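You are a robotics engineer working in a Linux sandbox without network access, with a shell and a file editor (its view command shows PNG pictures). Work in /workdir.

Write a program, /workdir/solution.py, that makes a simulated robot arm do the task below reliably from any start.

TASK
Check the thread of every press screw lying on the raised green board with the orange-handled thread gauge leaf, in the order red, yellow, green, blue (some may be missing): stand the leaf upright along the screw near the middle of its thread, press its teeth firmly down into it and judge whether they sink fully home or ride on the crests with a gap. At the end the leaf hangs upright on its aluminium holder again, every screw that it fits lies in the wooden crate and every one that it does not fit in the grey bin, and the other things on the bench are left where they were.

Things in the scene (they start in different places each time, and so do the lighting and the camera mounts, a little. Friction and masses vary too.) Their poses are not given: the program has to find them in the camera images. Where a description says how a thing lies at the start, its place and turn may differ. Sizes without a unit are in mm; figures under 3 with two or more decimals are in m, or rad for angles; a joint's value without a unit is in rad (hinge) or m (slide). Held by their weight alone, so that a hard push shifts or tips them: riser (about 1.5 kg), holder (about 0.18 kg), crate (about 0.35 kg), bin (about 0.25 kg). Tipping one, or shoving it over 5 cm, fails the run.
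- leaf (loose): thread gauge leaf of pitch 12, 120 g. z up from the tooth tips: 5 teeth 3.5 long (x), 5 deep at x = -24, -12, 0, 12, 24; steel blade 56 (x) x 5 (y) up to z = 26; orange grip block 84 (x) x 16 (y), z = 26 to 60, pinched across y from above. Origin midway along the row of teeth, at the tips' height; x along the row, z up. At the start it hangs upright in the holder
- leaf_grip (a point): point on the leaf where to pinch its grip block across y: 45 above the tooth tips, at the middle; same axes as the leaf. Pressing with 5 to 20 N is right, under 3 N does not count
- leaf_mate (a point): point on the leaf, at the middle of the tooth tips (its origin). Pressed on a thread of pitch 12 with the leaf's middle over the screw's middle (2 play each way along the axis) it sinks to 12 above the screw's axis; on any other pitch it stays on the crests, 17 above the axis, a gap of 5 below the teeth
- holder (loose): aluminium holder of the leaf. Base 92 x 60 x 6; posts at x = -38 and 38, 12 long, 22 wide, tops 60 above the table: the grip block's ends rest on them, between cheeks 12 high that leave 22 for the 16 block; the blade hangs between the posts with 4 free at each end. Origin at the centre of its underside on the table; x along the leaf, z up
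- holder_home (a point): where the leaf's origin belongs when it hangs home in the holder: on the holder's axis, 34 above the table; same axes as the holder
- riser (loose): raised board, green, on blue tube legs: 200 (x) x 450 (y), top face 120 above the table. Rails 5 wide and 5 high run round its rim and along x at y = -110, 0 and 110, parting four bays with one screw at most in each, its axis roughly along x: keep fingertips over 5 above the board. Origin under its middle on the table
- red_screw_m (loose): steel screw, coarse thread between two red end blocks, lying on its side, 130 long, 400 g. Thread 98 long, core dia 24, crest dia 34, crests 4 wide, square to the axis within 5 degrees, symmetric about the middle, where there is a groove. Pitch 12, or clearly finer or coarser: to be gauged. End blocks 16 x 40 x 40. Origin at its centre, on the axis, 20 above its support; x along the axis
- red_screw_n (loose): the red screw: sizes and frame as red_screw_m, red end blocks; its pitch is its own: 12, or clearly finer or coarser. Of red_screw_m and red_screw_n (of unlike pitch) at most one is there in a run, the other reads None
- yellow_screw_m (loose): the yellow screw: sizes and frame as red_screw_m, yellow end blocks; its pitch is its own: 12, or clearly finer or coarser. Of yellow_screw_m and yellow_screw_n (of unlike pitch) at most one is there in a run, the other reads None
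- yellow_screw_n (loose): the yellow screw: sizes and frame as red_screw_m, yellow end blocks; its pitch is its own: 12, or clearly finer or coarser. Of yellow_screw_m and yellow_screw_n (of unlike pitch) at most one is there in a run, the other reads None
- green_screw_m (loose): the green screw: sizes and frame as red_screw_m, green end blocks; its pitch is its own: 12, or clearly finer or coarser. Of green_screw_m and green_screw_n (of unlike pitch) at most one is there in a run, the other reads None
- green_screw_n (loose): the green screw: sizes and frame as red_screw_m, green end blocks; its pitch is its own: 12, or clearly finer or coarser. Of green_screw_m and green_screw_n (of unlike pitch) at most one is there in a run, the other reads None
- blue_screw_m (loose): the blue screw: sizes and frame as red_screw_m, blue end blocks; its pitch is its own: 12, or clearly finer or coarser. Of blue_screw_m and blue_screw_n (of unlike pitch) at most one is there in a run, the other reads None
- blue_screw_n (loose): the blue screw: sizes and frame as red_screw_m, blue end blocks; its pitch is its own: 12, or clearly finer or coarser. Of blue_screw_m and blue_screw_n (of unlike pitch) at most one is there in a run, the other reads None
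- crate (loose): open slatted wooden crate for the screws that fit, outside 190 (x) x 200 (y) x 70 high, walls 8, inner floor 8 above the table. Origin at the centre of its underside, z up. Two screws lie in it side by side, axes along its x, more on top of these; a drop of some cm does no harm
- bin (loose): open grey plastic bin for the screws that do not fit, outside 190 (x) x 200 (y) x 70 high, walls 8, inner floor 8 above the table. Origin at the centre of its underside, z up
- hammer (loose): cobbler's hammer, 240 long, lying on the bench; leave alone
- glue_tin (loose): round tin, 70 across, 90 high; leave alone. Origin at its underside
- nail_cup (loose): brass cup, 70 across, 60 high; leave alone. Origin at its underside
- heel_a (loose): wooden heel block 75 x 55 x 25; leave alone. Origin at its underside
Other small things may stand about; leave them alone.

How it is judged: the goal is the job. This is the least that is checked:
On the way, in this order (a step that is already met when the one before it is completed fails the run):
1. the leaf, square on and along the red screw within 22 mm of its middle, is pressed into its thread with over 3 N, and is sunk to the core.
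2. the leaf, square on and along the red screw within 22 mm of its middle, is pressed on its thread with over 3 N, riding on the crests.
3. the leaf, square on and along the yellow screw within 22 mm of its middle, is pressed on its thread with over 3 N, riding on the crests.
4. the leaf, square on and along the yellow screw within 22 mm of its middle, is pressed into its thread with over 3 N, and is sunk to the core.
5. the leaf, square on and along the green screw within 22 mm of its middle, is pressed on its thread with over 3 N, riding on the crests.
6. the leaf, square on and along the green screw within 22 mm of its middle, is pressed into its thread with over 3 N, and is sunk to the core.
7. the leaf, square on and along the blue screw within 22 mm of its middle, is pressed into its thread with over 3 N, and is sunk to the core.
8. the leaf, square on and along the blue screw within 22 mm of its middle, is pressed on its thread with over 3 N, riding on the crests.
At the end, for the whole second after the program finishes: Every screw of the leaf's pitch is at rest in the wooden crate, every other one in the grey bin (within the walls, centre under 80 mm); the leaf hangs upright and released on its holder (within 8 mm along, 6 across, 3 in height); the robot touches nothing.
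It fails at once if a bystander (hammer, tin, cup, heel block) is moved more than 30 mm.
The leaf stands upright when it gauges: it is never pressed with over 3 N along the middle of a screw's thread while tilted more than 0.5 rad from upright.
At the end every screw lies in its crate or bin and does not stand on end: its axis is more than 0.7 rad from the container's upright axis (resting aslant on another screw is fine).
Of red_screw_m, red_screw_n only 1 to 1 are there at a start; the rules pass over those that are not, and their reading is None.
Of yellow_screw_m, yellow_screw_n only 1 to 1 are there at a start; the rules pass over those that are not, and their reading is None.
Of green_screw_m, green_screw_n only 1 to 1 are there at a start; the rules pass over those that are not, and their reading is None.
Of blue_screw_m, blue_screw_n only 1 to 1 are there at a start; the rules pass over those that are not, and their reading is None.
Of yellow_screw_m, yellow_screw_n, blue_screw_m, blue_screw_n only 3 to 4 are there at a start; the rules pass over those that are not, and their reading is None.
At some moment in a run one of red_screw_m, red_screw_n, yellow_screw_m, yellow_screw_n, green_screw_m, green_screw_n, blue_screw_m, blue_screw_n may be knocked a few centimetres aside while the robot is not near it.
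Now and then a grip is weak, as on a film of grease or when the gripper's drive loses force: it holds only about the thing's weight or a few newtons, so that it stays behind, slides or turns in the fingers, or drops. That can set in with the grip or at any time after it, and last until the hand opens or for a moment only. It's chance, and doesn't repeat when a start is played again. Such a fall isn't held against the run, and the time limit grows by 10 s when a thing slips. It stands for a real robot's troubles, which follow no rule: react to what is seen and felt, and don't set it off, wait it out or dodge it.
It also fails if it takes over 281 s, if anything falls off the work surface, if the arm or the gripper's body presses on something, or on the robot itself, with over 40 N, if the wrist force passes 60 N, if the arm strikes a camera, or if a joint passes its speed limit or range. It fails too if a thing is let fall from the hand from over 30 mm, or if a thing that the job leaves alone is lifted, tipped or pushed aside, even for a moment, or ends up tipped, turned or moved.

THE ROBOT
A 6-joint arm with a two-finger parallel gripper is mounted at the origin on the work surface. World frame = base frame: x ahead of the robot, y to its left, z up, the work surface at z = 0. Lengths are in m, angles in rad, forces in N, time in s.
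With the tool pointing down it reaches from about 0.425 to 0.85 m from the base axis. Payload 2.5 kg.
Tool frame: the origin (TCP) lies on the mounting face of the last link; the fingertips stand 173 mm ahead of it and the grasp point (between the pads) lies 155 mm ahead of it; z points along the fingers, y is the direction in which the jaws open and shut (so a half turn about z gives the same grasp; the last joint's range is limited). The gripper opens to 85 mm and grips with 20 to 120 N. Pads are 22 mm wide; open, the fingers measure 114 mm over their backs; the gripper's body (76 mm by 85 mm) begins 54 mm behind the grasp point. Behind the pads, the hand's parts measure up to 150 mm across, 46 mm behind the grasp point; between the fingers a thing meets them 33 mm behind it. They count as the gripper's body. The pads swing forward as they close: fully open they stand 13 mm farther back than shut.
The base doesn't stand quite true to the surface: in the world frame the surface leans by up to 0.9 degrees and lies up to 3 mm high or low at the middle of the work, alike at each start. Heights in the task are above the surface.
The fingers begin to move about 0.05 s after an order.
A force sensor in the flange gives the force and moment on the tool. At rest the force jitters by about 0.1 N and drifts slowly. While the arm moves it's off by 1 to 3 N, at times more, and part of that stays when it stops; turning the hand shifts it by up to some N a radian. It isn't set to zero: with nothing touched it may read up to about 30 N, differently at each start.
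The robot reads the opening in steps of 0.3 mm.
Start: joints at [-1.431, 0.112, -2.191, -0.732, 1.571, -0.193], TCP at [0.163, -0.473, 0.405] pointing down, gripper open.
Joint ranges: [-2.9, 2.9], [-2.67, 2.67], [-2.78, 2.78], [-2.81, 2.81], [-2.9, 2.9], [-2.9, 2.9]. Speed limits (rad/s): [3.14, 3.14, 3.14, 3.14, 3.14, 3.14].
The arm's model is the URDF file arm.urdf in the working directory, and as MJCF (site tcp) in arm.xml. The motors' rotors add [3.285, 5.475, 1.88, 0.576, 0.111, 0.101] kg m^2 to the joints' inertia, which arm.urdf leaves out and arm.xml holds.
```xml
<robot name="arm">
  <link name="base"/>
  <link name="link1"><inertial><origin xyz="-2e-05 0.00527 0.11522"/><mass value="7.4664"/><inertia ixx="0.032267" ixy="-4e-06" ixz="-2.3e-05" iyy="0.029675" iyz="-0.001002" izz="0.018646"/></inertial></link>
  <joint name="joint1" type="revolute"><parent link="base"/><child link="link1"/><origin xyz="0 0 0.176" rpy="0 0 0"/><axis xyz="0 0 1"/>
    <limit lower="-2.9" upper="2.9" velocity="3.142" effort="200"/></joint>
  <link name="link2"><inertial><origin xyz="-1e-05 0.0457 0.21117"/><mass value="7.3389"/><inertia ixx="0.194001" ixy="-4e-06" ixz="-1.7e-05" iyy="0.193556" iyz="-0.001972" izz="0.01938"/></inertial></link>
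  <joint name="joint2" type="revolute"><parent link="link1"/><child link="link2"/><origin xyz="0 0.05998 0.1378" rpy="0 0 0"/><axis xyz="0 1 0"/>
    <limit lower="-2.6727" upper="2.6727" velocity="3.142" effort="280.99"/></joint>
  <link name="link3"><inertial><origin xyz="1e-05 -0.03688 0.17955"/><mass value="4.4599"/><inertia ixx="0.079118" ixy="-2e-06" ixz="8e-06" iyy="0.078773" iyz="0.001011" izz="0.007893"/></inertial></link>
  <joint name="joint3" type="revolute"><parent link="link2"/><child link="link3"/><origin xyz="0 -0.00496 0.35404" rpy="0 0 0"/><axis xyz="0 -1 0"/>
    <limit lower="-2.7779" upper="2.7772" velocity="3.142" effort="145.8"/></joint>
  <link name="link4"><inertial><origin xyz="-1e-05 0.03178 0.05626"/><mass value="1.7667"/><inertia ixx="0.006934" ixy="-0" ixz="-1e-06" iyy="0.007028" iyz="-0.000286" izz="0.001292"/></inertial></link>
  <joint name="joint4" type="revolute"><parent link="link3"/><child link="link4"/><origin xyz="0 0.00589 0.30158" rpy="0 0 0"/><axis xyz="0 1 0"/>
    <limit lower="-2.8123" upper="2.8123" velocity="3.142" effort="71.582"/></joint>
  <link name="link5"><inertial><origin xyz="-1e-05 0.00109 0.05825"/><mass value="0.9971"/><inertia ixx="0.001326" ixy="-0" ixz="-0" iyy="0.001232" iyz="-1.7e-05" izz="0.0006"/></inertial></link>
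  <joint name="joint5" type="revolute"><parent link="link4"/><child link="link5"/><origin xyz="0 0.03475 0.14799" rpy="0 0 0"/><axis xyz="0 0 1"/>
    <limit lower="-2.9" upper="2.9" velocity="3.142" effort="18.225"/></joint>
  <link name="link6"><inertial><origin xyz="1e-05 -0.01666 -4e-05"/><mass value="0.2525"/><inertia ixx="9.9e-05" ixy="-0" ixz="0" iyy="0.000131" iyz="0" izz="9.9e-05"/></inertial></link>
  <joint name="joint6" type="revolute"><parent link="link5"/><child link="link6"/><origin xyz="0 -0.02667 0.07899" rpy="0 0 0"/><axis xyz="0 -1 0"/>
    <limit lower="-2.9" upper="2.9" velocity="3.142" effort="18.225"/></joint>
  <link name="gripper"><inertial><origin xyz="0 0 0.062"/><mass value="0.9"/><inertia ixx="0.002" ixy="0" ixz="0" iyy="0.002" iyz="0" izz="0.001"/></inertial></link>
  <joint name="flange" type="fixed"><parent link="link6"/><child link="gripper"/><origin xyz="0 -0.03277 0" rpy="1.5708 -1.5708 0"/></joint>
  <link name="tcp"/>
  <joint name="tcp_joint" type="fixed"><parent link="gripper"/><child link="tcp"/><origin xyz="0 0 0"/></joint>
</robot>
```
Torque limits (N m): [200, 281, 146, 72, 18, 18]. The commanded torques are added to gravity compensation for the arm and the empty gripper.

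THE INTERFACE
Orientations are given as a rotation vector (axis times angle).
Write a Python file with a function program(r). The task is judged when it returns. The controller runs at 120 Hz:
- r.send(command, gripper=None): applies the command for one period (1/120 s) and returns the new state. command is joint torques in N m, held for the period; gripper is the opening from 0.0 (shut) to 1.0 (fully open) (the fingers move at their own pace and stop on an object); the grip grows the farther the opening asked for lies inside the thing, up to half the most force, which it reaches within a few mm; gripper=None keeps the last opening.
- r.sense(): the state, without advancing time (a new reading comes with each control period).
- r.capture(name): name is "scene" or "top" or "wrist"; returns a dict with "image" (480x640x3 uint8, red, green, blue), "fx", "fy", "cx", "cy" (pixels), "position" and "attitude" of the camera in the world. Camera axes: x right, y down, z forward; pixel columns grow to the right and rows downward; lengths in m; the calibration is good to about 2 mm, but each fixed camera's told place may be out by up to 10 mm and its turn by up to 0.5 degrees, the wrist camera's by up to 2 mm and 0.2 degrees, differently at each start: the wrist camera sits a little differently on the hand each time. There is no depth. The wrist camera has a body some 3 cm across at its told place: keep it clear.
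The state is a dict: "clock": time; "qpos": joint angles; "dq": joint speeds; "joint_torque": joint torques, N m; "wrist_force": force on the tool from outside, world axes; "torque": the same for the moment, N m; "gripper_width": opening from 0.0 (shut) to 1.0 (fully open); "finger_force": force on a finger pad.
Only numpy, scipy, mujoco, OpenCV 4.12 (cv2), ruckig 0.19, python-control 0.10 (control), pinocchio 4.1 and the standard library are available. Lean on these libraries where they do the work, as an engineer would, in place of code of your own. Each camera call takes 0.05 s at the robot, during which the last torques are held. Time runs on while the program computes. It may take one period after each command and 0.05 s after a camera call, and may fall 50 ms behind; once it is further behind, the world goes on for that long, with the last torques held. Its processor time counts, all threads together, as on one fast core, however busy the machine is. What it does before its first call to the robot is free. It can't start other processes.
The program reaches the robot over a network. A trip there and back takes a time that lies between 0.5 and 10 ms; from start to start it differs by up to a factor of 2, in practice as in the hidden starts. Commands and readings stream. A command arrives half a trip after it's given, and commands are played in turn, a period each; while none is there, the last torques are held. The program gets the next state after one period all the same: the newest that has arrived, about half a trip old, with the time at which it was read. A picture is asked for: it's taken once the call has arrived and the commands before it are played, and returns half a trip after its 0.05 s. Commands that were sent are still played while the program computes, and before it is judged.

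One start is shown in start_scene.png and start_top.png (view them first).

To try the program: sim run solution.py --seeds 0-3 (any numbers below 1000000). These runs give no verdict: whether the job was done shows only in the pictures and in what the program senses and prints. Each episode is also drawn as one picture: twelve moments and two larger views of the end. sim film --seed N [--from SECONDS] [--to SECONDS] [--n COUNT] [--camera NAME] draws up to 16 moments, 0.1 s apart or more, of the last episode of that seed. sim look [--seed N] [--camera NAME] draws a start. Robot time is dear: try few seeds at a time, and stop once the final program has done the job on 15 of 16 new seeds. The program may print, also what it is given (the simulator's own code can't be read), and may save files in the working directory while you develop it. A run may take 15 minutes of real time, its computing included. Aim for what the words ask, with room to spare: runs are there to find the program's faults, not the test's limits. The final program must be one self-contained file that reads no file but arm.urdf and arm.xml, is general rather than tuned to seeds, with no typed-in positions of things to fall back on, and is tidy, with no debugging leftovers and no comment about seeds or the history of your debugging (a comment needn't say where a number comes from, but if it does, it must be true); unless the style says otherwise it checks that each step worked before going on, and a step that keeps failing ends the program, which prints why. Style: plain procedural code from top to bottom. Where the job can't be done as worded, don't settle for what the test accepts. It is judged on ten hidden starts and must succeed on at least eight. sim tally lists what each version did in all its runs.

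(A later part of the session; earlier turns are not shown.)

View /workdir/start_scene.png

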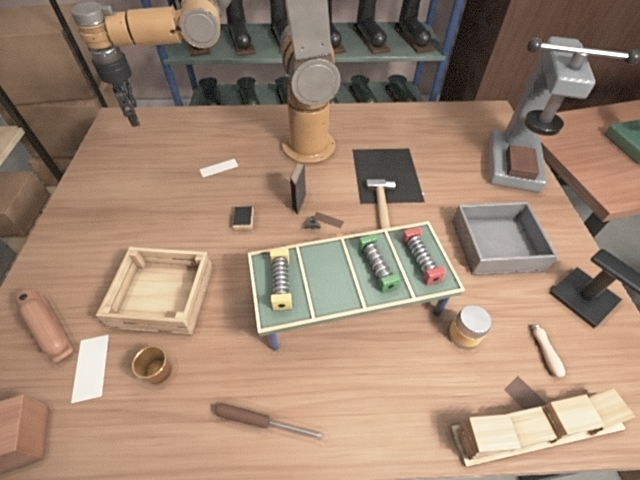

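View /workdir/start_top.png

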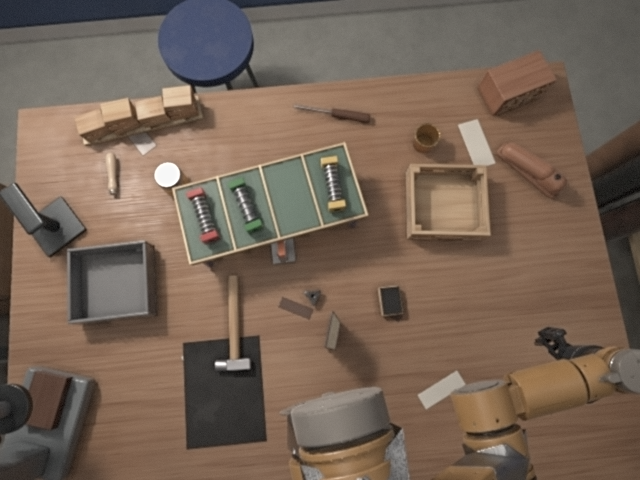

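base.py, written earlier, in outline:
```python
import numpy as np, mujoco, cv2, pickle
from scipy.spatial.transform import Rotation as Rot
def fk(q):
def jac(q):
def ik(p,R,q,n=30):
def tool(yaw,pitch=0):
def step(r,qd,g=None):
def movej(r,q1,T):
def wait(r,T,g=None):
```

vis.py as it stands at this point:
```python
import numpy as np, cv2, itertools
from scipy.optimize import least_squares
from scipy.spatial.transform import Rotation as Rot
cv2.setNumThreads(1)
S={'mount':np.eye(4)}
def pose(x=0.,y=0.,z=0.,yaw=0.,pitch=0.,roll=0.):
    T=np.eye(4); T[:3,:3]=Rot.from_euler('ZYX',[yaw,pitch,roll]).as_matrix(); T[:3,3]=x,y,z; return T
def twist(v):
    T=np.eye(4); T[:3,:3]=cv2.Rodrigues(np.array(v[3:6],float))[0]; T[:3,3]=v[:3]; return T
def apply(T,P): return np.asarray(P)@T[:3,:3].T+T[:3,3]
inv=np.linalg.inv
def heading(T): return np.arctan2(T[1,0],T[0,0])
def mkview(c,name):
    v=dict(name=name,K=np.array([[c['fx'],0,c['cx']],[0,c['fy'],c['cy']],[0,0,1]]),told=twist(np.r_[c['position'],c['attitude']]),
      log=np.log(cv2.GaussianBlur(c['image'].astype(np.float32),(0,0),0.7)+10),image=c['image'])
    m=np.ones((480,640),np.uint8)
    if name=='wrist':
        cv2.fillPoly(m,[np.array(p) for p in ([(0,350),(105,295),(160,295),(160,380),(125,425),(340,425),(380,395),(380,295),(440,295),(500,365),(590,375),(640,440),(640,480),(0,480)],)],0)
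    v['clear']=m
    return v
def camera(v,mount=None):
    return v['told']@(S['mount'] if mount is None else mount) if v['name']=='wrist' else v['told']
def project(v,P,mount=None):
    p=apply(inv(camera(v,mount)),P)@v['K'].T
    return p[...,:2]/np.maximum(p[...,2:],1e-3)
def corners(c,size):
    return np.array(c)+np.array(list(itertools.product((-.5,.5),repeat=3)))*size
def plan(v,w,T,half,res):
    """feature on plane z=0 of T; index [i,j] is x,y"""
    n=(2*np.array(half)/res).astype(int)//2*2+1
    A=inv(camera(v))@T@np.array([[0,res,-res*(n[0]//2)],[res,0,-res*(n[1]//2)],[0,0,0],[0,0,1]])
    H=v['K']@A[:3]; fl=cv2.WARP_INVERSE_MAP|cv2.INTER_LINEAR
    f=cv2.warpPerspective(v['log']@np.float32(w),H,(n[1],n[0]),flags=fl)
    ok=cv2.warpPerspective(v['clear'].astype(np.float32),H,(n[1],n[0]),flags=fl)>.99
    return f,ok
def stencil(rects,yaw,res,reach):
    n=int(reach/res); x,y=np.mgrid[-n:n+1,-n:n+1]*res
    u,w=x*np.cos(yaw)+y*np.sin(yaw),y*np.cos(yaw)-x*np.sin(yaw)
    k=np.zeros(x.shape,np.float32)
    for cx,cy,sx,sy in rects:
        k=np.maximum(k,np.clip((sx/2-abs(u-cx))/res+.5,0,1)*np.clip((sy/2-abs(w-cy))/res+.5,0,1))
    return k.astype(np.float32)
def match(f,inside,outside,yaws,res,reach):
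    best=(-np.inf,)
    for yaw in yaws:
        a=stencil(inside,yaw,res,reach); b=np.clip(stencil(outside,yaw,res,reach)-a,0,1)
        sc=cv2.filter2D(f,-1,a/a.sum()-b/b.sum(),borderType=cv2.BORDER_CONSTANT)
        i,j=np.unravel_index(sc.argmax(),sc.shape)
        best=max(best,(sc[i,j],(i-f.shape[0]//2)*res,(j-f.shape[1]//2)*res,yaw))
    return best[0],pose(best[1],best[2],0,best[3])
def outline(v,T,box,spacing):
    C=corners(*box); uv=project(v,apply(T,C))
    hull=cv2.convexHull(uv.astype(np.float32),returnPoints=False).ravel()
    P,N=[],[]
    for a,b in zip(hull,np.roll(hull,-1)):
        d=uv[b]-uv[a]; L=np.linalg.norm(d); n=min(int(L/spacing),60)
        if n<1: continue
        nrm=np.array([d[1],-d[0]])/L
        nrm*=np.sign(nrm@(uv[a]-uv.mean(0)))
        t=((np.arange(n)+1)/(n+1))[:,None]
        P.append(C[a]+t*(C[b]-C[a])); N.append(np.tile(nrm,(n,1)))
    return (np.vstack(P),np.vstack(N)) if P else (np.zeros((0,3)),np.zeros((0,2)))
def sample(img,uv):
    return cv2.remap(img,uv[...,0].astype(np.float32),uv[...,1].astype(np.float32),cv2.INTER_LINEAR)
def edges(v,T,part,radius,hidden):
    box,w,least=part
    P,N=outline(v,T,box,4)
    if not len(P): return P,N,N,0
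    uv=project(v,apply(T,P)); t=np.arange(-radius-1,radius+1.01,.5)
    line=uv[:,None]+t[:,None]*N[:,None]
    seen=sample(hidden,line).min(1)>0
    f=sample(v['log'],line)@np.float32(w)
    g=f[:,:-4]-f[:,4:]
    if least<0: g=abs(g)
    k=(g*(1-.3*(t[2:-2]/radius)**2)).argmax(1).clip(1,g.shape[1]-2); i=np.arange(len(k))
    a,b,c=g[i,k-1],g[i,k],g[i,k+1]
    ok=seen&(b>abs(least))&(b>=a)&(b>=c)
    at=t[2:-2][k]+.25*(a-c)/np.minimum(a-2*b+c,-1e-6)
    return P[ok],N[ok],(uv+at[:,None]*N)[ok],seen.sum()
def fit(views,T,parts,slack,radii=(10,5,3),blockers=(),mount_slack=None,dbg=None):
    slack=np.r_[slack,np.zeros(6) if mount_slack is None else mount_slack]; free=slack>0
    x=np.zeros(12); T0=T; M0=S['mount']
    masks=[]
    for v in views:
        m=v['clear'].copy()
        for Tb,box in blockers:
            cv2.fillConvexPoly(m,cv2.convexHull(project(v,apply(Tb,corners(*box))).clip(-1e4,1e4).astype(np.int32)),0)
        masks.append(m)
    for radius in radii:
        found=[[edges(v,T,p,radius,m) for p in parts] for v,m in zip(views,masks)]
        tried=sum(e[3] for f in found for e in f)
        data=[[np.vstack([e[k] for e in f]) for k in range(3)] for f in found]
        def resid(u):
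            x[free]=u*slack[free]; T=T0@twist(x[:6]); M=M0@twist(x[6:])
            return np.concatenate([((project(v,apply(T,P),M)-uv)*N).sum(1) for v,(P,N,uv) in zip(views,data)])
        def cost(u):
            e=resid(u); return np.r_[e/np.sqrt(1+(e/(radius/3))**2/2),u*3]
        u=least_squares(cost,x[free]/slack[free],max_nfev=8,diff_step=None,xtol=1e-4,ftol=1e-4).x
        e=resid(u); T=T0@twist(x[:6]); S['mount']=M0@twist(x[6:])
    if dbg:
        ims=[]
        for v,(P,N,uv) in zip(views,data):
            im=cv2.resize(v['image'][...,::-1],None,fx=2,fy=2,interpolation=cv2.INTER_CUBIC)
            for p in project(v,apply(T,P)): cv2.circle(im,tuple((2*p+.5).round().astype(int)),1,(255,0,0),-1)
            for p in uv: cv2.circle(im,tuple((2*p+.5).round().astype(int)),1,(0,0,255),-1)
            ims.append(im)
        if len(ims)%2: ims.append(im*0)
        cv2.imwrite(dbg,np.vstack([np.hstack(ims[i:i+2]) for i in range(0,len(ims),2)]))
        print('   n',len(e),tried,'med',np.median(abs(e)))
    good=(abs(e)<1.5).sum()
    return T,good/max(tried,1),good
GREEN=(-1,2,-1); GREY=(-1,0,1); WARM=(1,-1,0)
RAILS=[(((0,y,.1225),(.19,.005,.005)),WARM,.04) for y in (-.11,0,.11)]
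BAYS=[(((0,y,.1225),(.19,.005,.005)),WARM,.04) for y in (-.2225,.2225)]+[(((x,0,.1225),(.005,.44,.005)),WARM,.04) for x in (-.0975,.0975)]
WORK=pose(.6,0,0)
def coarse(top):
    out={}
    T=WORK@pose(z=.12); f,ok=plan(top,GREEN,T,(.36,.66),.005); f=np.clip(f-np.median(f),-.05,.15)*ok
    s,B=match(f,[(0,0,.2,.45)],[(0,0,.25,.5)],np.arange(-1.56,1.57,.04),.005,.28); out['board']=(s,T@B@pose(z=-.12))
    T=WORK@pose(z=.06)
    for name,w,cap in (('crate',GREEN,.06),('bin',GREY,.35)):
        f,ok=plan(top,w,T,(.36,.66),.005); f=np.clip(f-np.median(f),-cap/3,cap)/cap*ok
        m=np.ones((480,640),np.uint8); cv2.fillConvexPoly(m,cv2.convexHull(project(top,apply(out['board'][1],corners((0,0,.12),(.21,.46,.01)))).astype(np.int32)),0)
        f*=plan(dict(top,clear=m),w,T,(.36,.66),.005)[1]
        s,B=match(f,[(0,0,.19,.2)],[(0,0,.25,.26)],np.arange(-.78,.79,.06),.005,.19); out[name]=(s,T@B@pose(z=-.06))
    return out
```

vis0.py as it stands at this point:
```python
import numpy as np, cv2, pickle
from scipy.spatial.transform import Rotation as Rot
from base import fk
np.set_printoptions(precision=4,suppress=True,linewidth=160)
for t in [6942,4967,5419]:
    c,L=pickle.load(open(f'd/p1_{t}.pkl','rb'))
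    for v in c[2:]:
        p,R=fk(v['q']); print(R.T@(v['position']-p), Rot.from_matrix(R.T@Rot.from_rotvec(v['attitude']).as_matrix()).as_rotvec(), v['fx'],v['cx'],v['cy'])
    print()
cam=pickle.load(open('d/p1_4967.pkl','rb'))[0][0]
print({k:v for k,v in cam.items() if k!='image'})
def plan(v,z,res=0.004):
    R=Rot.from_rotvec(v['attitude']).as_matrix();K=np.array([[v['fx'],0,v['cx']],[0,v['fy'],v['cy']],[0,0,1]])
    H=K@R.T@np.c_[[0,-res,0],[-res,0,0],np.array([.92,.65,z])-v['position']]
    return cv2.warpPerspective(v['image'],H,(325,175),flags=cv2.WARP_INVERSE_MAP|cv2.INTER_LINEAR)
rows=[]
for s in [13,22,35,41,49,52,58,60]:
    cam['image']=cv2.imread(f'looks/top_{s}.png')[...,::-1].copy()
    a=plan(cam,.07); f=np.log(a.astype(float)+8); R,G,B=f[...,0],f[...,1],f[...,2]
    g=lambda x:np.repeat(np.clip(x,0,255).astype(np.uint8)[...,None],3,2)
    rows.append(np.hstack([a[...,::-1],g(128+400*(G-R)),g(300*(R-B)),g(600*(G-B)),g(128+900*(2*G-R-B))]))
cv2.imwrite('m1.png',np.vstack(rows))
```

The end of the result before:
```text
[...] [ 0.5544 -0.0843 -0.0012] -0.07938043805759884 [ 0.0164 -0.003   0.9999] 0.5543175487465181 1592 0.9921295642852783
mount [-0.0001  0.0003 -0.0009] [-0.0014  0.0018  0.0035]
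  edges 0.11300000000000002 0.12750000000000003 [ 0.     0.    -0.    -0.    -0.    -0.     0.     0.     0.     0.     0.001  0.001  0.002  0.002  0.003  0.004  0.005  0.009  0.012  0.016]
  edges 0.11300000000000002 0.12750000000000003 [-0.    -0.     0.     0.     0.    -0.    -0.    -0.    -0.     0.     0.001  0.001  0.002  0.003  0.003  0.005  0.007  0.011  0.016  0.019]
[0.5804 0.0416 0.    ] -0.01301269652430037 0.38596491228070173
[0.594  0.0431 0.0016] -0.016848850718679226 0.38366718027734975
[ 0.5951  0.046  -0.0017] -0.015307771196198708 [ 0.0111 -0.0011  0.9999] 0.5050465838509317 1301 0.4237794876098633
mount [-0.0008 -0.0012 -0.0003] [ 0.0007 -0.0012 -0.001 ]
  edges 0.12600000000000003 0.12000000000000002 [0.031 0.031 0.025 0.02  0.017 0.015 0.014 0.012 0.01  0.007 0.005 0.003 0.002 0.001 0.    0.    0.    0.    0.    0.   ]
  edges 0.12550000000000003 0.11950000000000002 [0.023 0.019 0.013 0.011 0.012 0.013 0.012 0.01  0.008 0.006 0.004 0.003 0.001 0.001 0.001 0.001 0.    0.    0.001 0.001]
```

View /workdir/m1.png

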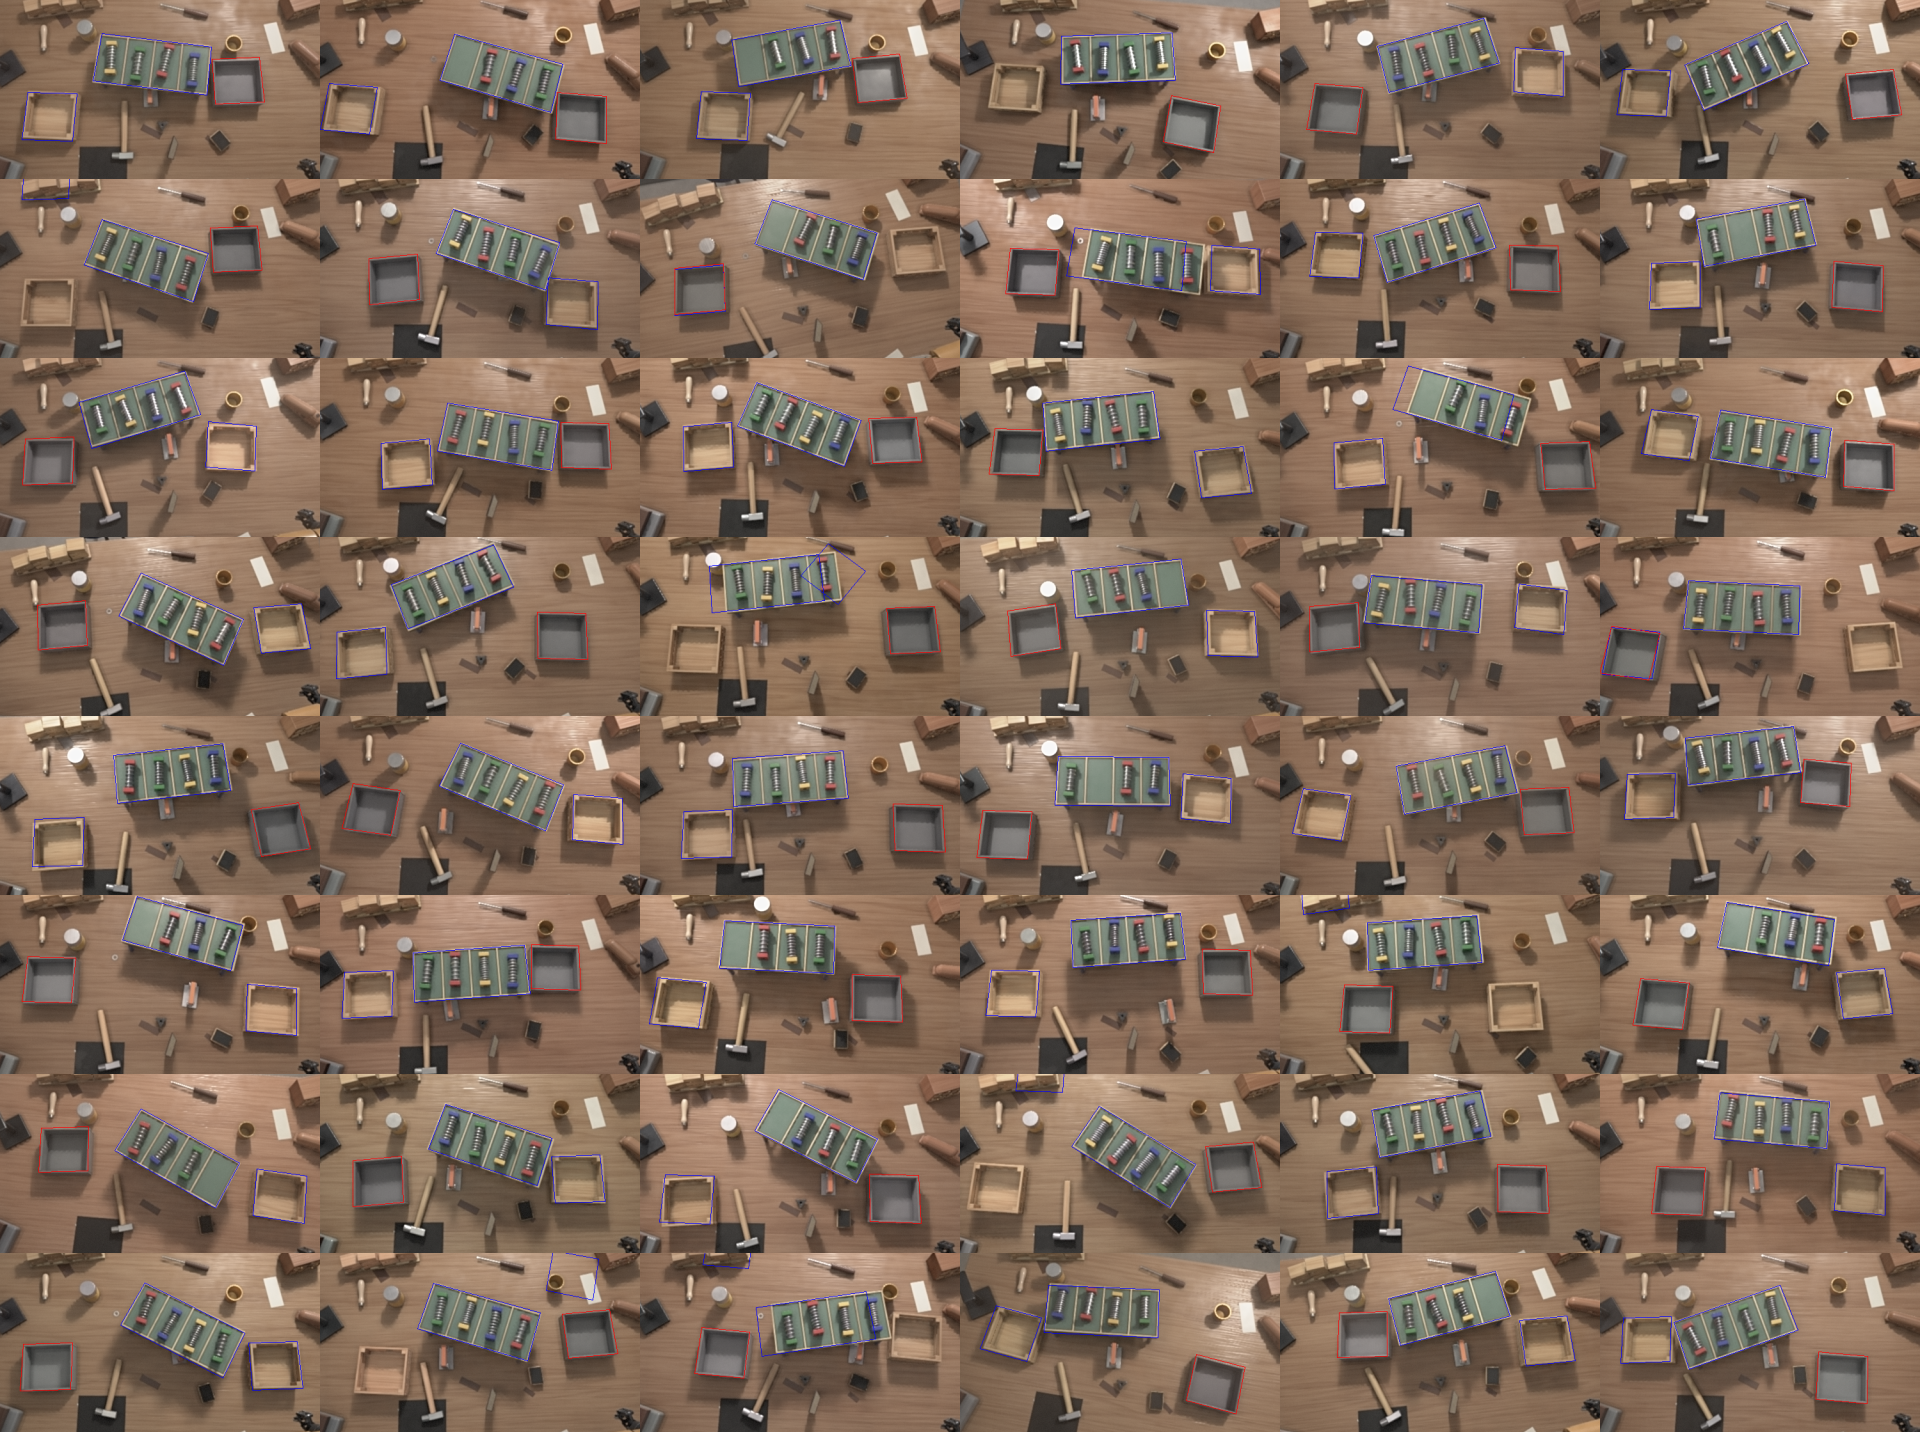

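```bash
cd /workdir; python3 -c "
import cv2
a=cv2.imread('m2.png'); cv2.imwrite('m3.png',np.vstack([a[0:960,1280:],a[2880:3840,:1280]]) if (np:=__import__('numpy')) else 0)"
```

View /workdir/m3.png

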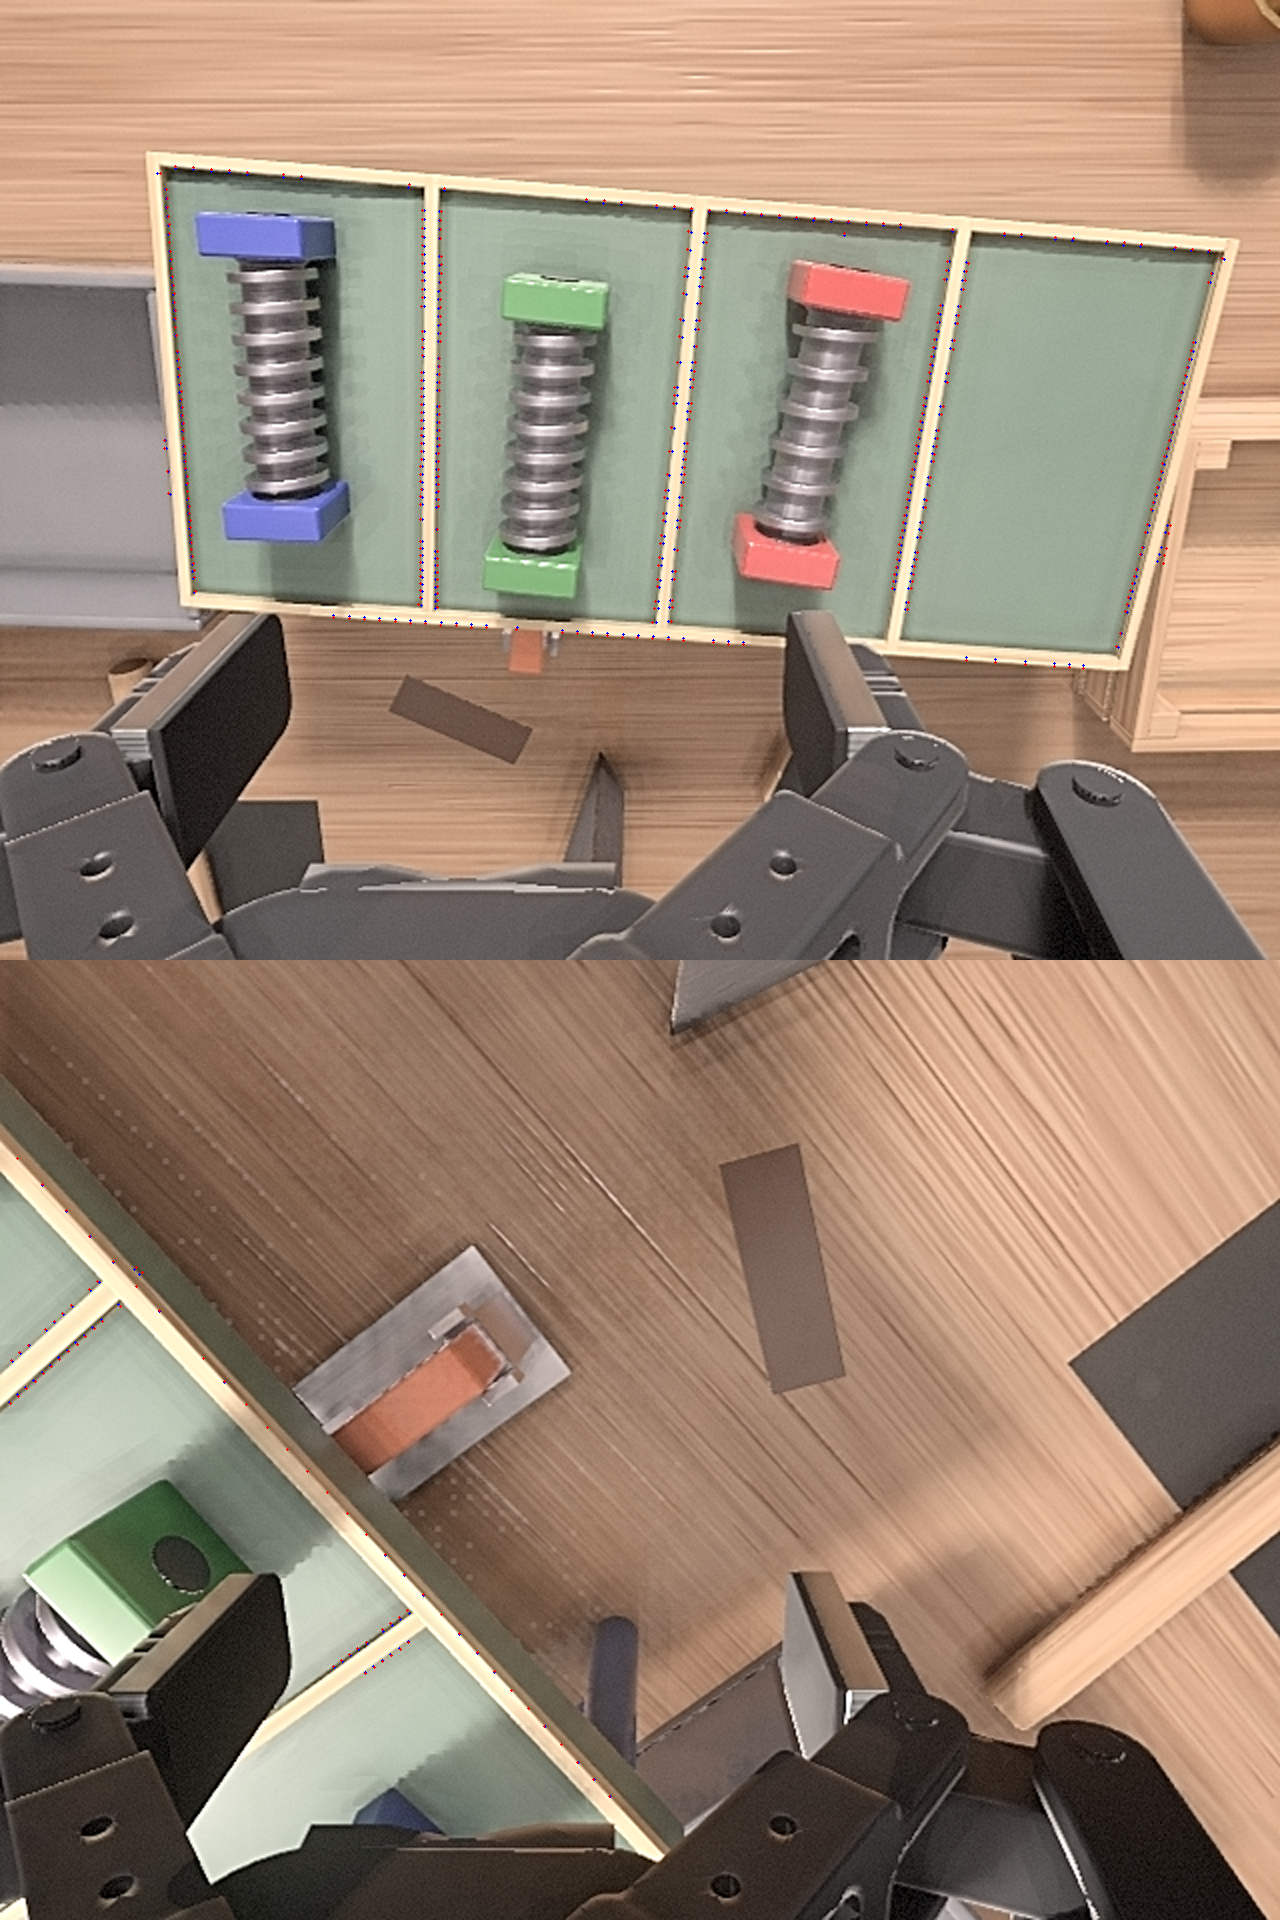

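```bash
cd /workdir; python3 - <<'E'
s=open('vis.py').read()
s=s.replace("image=c['image'])","rgb=cv2.GaussianBlur(c['image'].astype(np.float32),(0,0),0.6),image=c['image'])")
s=s.replace("def outline(v,T,box,spacing):","def outline(v,T,box,spacing,top_only):")
s=s.replace("if n<1: continue","if n<1 or (top_only and min(C[a,2],C[b,2])<C[:,2].max()): continue")
s=s.replace("box,w,least=part","box,w,least,top_only=part").replace("outline(v,T,box,4)","outline(v,T,box,4,top_only)").replace("f=sample(v['log'],line)","f=sample(v['rgb'],line)")
s=s.replace(",WARM,.04)",",(1,0,0),15,True)")
s=s.replace("f,ok=plan(top,GREEN,T,(.36,.66),.005); f=np.clip(f-np.median(f),-.05,.15)*ok","f,ok=plan(top,(-1,1,0),T,(.36,.66),.005); f=np.clip(f-np.median(f)-.15,0,.15)*ok")
open('vis.py','w').write(s)
E
cat > t2.py <<'E'
from vis import *
import pickle,time
np.set_printoptions(precision=4,suppress=True,linewidth=160)
ims=[]
for t in [6942,4967,5419]:
    S['mount']=np.eye(4)
    c,L=pickle.load(open(f'd/p1_{t}.pkl','rb'))
    top=mkview(c[0],'top'); W=[mkview(x,'wrist') for x in c[2:]]
    B=coarse(top)['board'][1]; t0=time.time()
    B,q,n=fit([top],B,RAILS+BAYS,[.02,.02,0,0,0,.1],(5,3,2)); print(B[:3,3],heading(B),q)
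    B,q,n=fit([W[1]],B,RAILS+BAYS,[.02,.02,.005,0,0,.1],(24,12,5)); print(B[:3,3],heading(B),q)
    B,q,n=fit(W,B,RAILS+BAYS,[.02,.02,.01,.02,.02,.1],(12,6,3,2),mount_slack=[.002]*3+[.003]*3,dbg='m2.png'); print(B[:3,3],heading(B),B[:3,2],q,n,time.time()-t0)
    print('mount',S['mount'][:3,3],Rot.from_matrix(S['mount'][:3,:3]).as_rotvec(), 'z at .55,0',apply(inv(B),[.55,0,0])[2])
    for v in W[-2:]:
        y=np.linspace(-.22,.22,880); z=np.arange(.135,.095,-.0001)
        P=np.stack(np.broadcast_arrays(-.1,y[None],z[:,None]),-1); uv=project(v,apply(B,P))
        im=sample(v['image'],uv)[...,::-1].copy()
        for k in (.125,.12,.11,.108,.105,.1):
            for j in range(0,880,40): im[int(round((.135-k)/.0001)),j:j+8]=(255,0,0)
        ims.append(im)
cv2.imwrite('m1.png',np.vstack([np.hstack(ims[i:i+2]) for i in (0,2,4)]))
E
python3 t2.py
```

View /workdir/m1.png

```text
[ 0.5941 -0.0376 -0.    ] -0.22716600562766845 0.9548022598870056
[ 0.5852 -0.0373 -0.0014] -0.21842976220423455 0.9322916666666666
   n 1330 1449 med 0.11178919016033226
[ 0.585  -0.0378 -0.0033] -0.21968983436557554 [ 0.0123 -0.0017  0.9999] 0.9178743961352657 1330 0.8181118965148926
mount [-0.0005 -0.0014  0.0013] [0.0003 0.0028 0.0019] z at .55,0 0.002776670838377835
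[ 0.5564 -0.0813  0.    ] -0.08632404536660088 0.9152542372881356
[ 0.5627 -0.0843 -0.0035] -0.07630812957603732 0.924119241192412
   n 1226 1397 med 0.1037884448301039
[ 0.5611 -0.0847 -0.0037] -0.07845532142478363 [ 0.0122 -0.0016  0.9999] 0.8775948460987831 1226 0.7763268947601318
mount [0.0004 0.0003 0.0003] [0.0004 0.0002 0.0023] z at .55,0 0.003406510463792466
[0.5879 0.0458 0.    ] -0.013804640646368065 0.9707602339181286
[ 0.5959  0.0447 -0.0029] -0.01523713122281142 0.9635416666666666
   n 1209 1333 med 0.11023139382850501
[ 0.5966  0.0458 -0.0031] -0.015857279481857497 [ 0.0105 -0.0025  0.9999] 0.9069767441860465 1209 0.8649771213531494
mount [ 0.0001 -0.0015 -0.0002] [ 0.0009 -0.0025 -0.    ] z at .55,0 0.0027107587867779117
```

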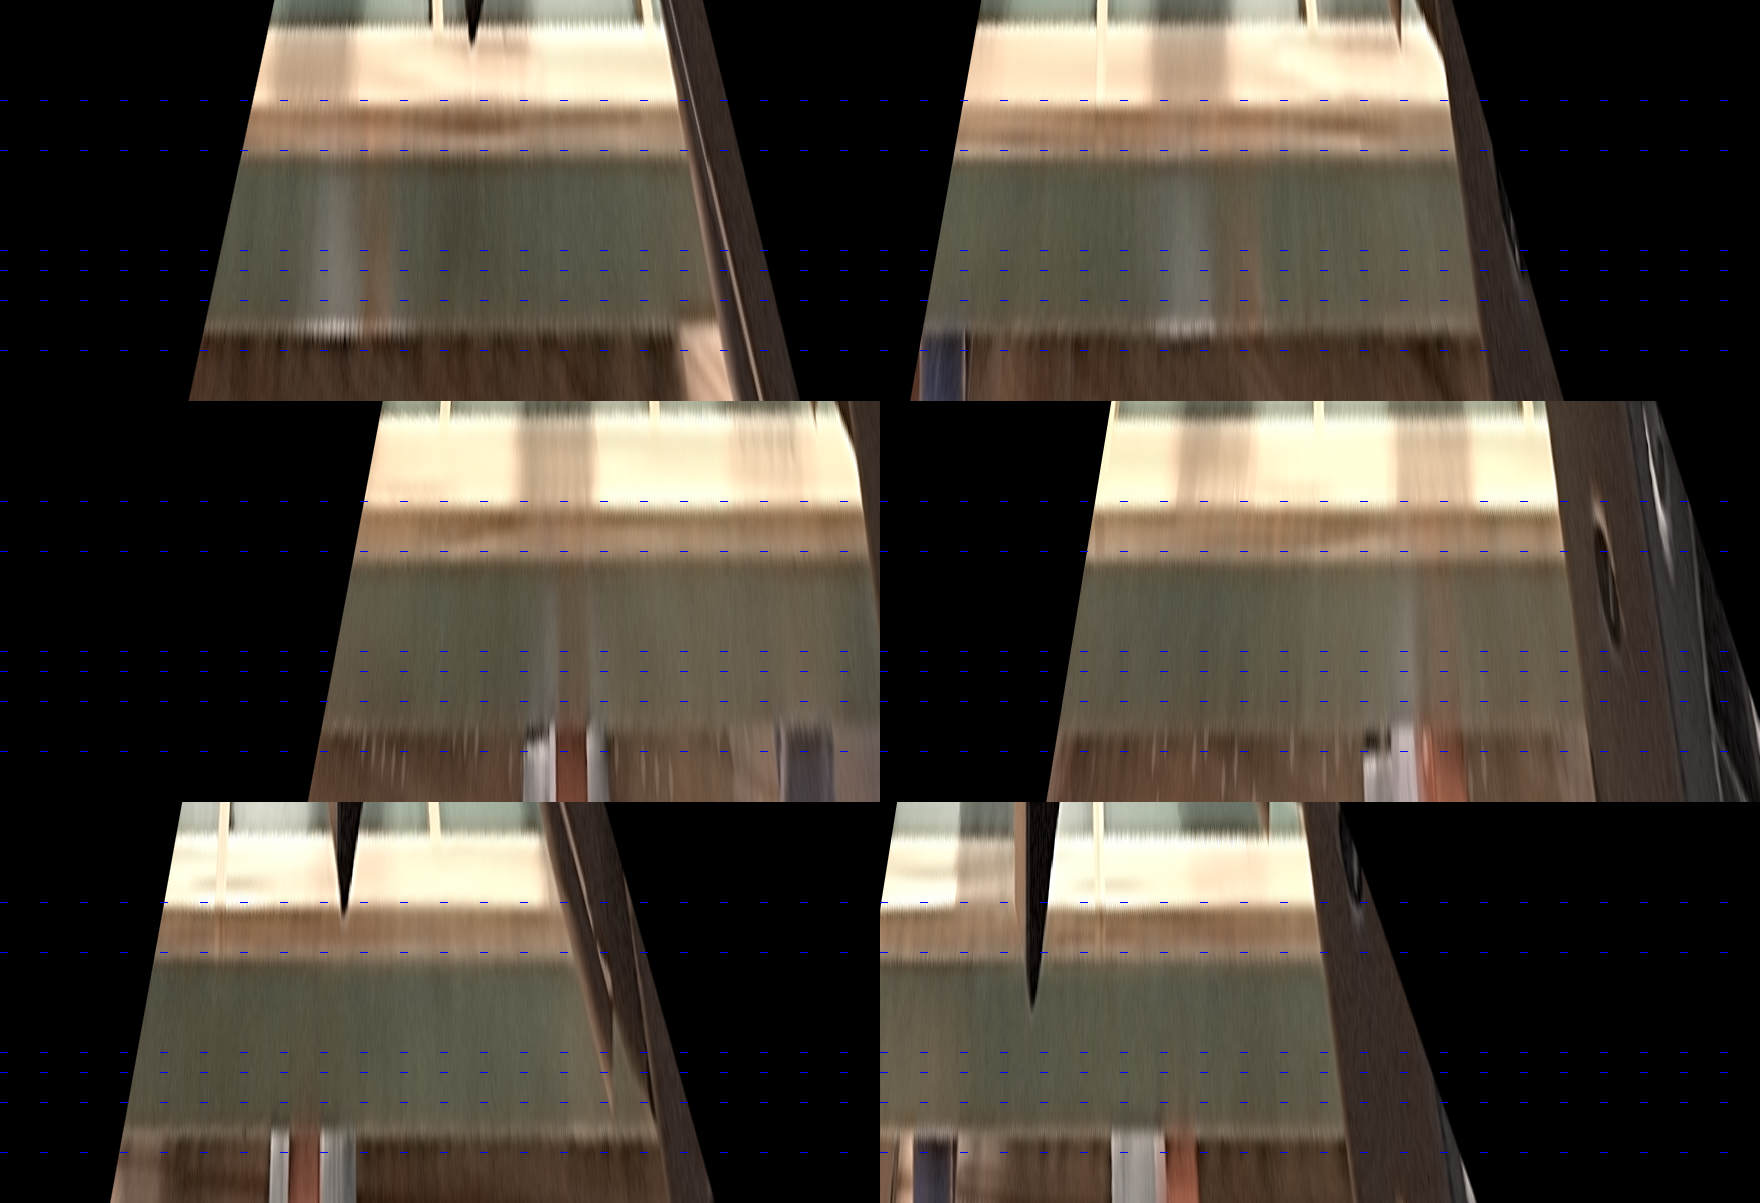

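```bash
cd /workdir; for i in $(seq 1 12); do cp pics/look_$i.png looks/top_$i.png; done; cp start_top.png looks/top_0.png; cat > t3.py <<'E'
from vis import *
import pickle
from base import M_,D_,mujoco
np.set_printoptions(precision=2,suppress=True,linewidth=160)
for t in [6942,4967,5419]:
    c,L=pickle.load(open(f'd/p1_{t}.pkl','rb'))
    from scipy.signal import savgol_filter as sg
    q,dq,tau=L[:,7:13],sg(L[:,13:19],11,2,axis=0),L[:,19:25]; a=sg(L[:,13:19],11,2,1,1/120,axis=0)
    res=[]
    for i in range(3,len(q)):
        D_.qpos[:]=q[i];D_.qvel[:]=dq[i];D_.qacc[:]=a[i];mujoco.mj_inverse(M_,D_);res.append(tau[i-2]-D_.qfrc_inverse)
    res=np.array(res);v=dq[3:]
    print(np.array([np.linalg.lstsq(np.c_[np.sign(v[m,j]),v[m,j],np.ones(m.sum())],res[m,j],rcond=None)[0] if (m:=abs(v[:,j])>.02).sum()>5 else np.zeros(3) for j in range(6)]).T)
cam=c[0]; out=[]
for s in range(0,61):
    cam['image']=cv2.imread(f'looks/top_{s}.png')[...,::-1].copy()
    v=mkview(cam,'top'); B=coarse(v)['board'][1]
    B,q,n=fit([v],B,RAILS+BAYS,[.02,.02,.03,0,0,.1],(6,3,2))
    T=B@pose(-.2,0,.094); f,ok=plan(v,(1,-2,1),T,(.1,.32),.002); f=f-np.median(f)
    T0=B@pose(-.2,0,.004); g,ok=plan(v,GREY,T0,(.15,.25),.002); g=g-np.median(g)
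    m=(f>.07)[:-1]; n,lab,st,ce=cv2.connectedComponentsWithStats(m.astype(np.uint8))
    k=[i for i in range(1,n) if st[i,4]>12 and st[i,2]<32]
    if k:
        i=max(k,key=lambda i:st[i,4]); out.append((round(.2-(st[i,1]*.002)-.042-.008,3),s,round(float(q),2)))
    else: out.append((-.1,s,round(float(q),2)))
print([(int(a*1000),b) for a,b,q in sorted(out)], min(q for a,b,q in out))
E
python3 t3.py
```

```text
[[ 2.72  5.57  2.29  1.58  0.34  0.35]
 [ 2.76  4.18  1.73  1.07  0.18  0.18]
 [-0.01  0.04 -0.02 -0.    0.    0.  ]]
[[ 2.71  5.56  2.3   1.58  0.34  0.35]
 [ 2.76  4.23  1.72  1.07  0.19  0.18]
 [-0.01  0.04 -0.03 -0.    0.    0.  ]]
[[ 2.6   5.53  2.24  1.57  0.34  0.35]
 [ 3.25  4.8   1.99  1.15  0.24  0.18]
 [-0.05  0.04 -0.02  0.    0.   -0.  ]]
[(-100, 2), (-100, 6), (-100, 10), (-100, 19), (-100, 22), (-100, 26), (-100, 49), (-100, 52), (-32, 11), (-26, 30), (-22, 55), (-8, 0), (-6, 39), (-4, 41), (-2, 36), (0, 4), (4, 17), (8, 13), (10, 18), (12, 37), (14, 21), (18, 44), (18, 57), (20, 31), (22, 7), (22, 35), (30, 14), (30, 47), (32, 3), (32, 23), (32, 51), (36, 27), (38, 53), (40, 5), (40, 28), (40, 60), (46, 48), (48, 15), (52, 32), (54, 8), (58, 9), (58, 40), (58, 50), (64, 24), (66, 58), (68, 25), (68, 56), (72, 59), (76, 42), (88, 16), (88, 33), (102, 34), (102, 38), (106, 1), (108, 29), (116, 43), (118, 20), (130, 45), (136, 54), (150, 12), (150, 46)] 0.83
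```

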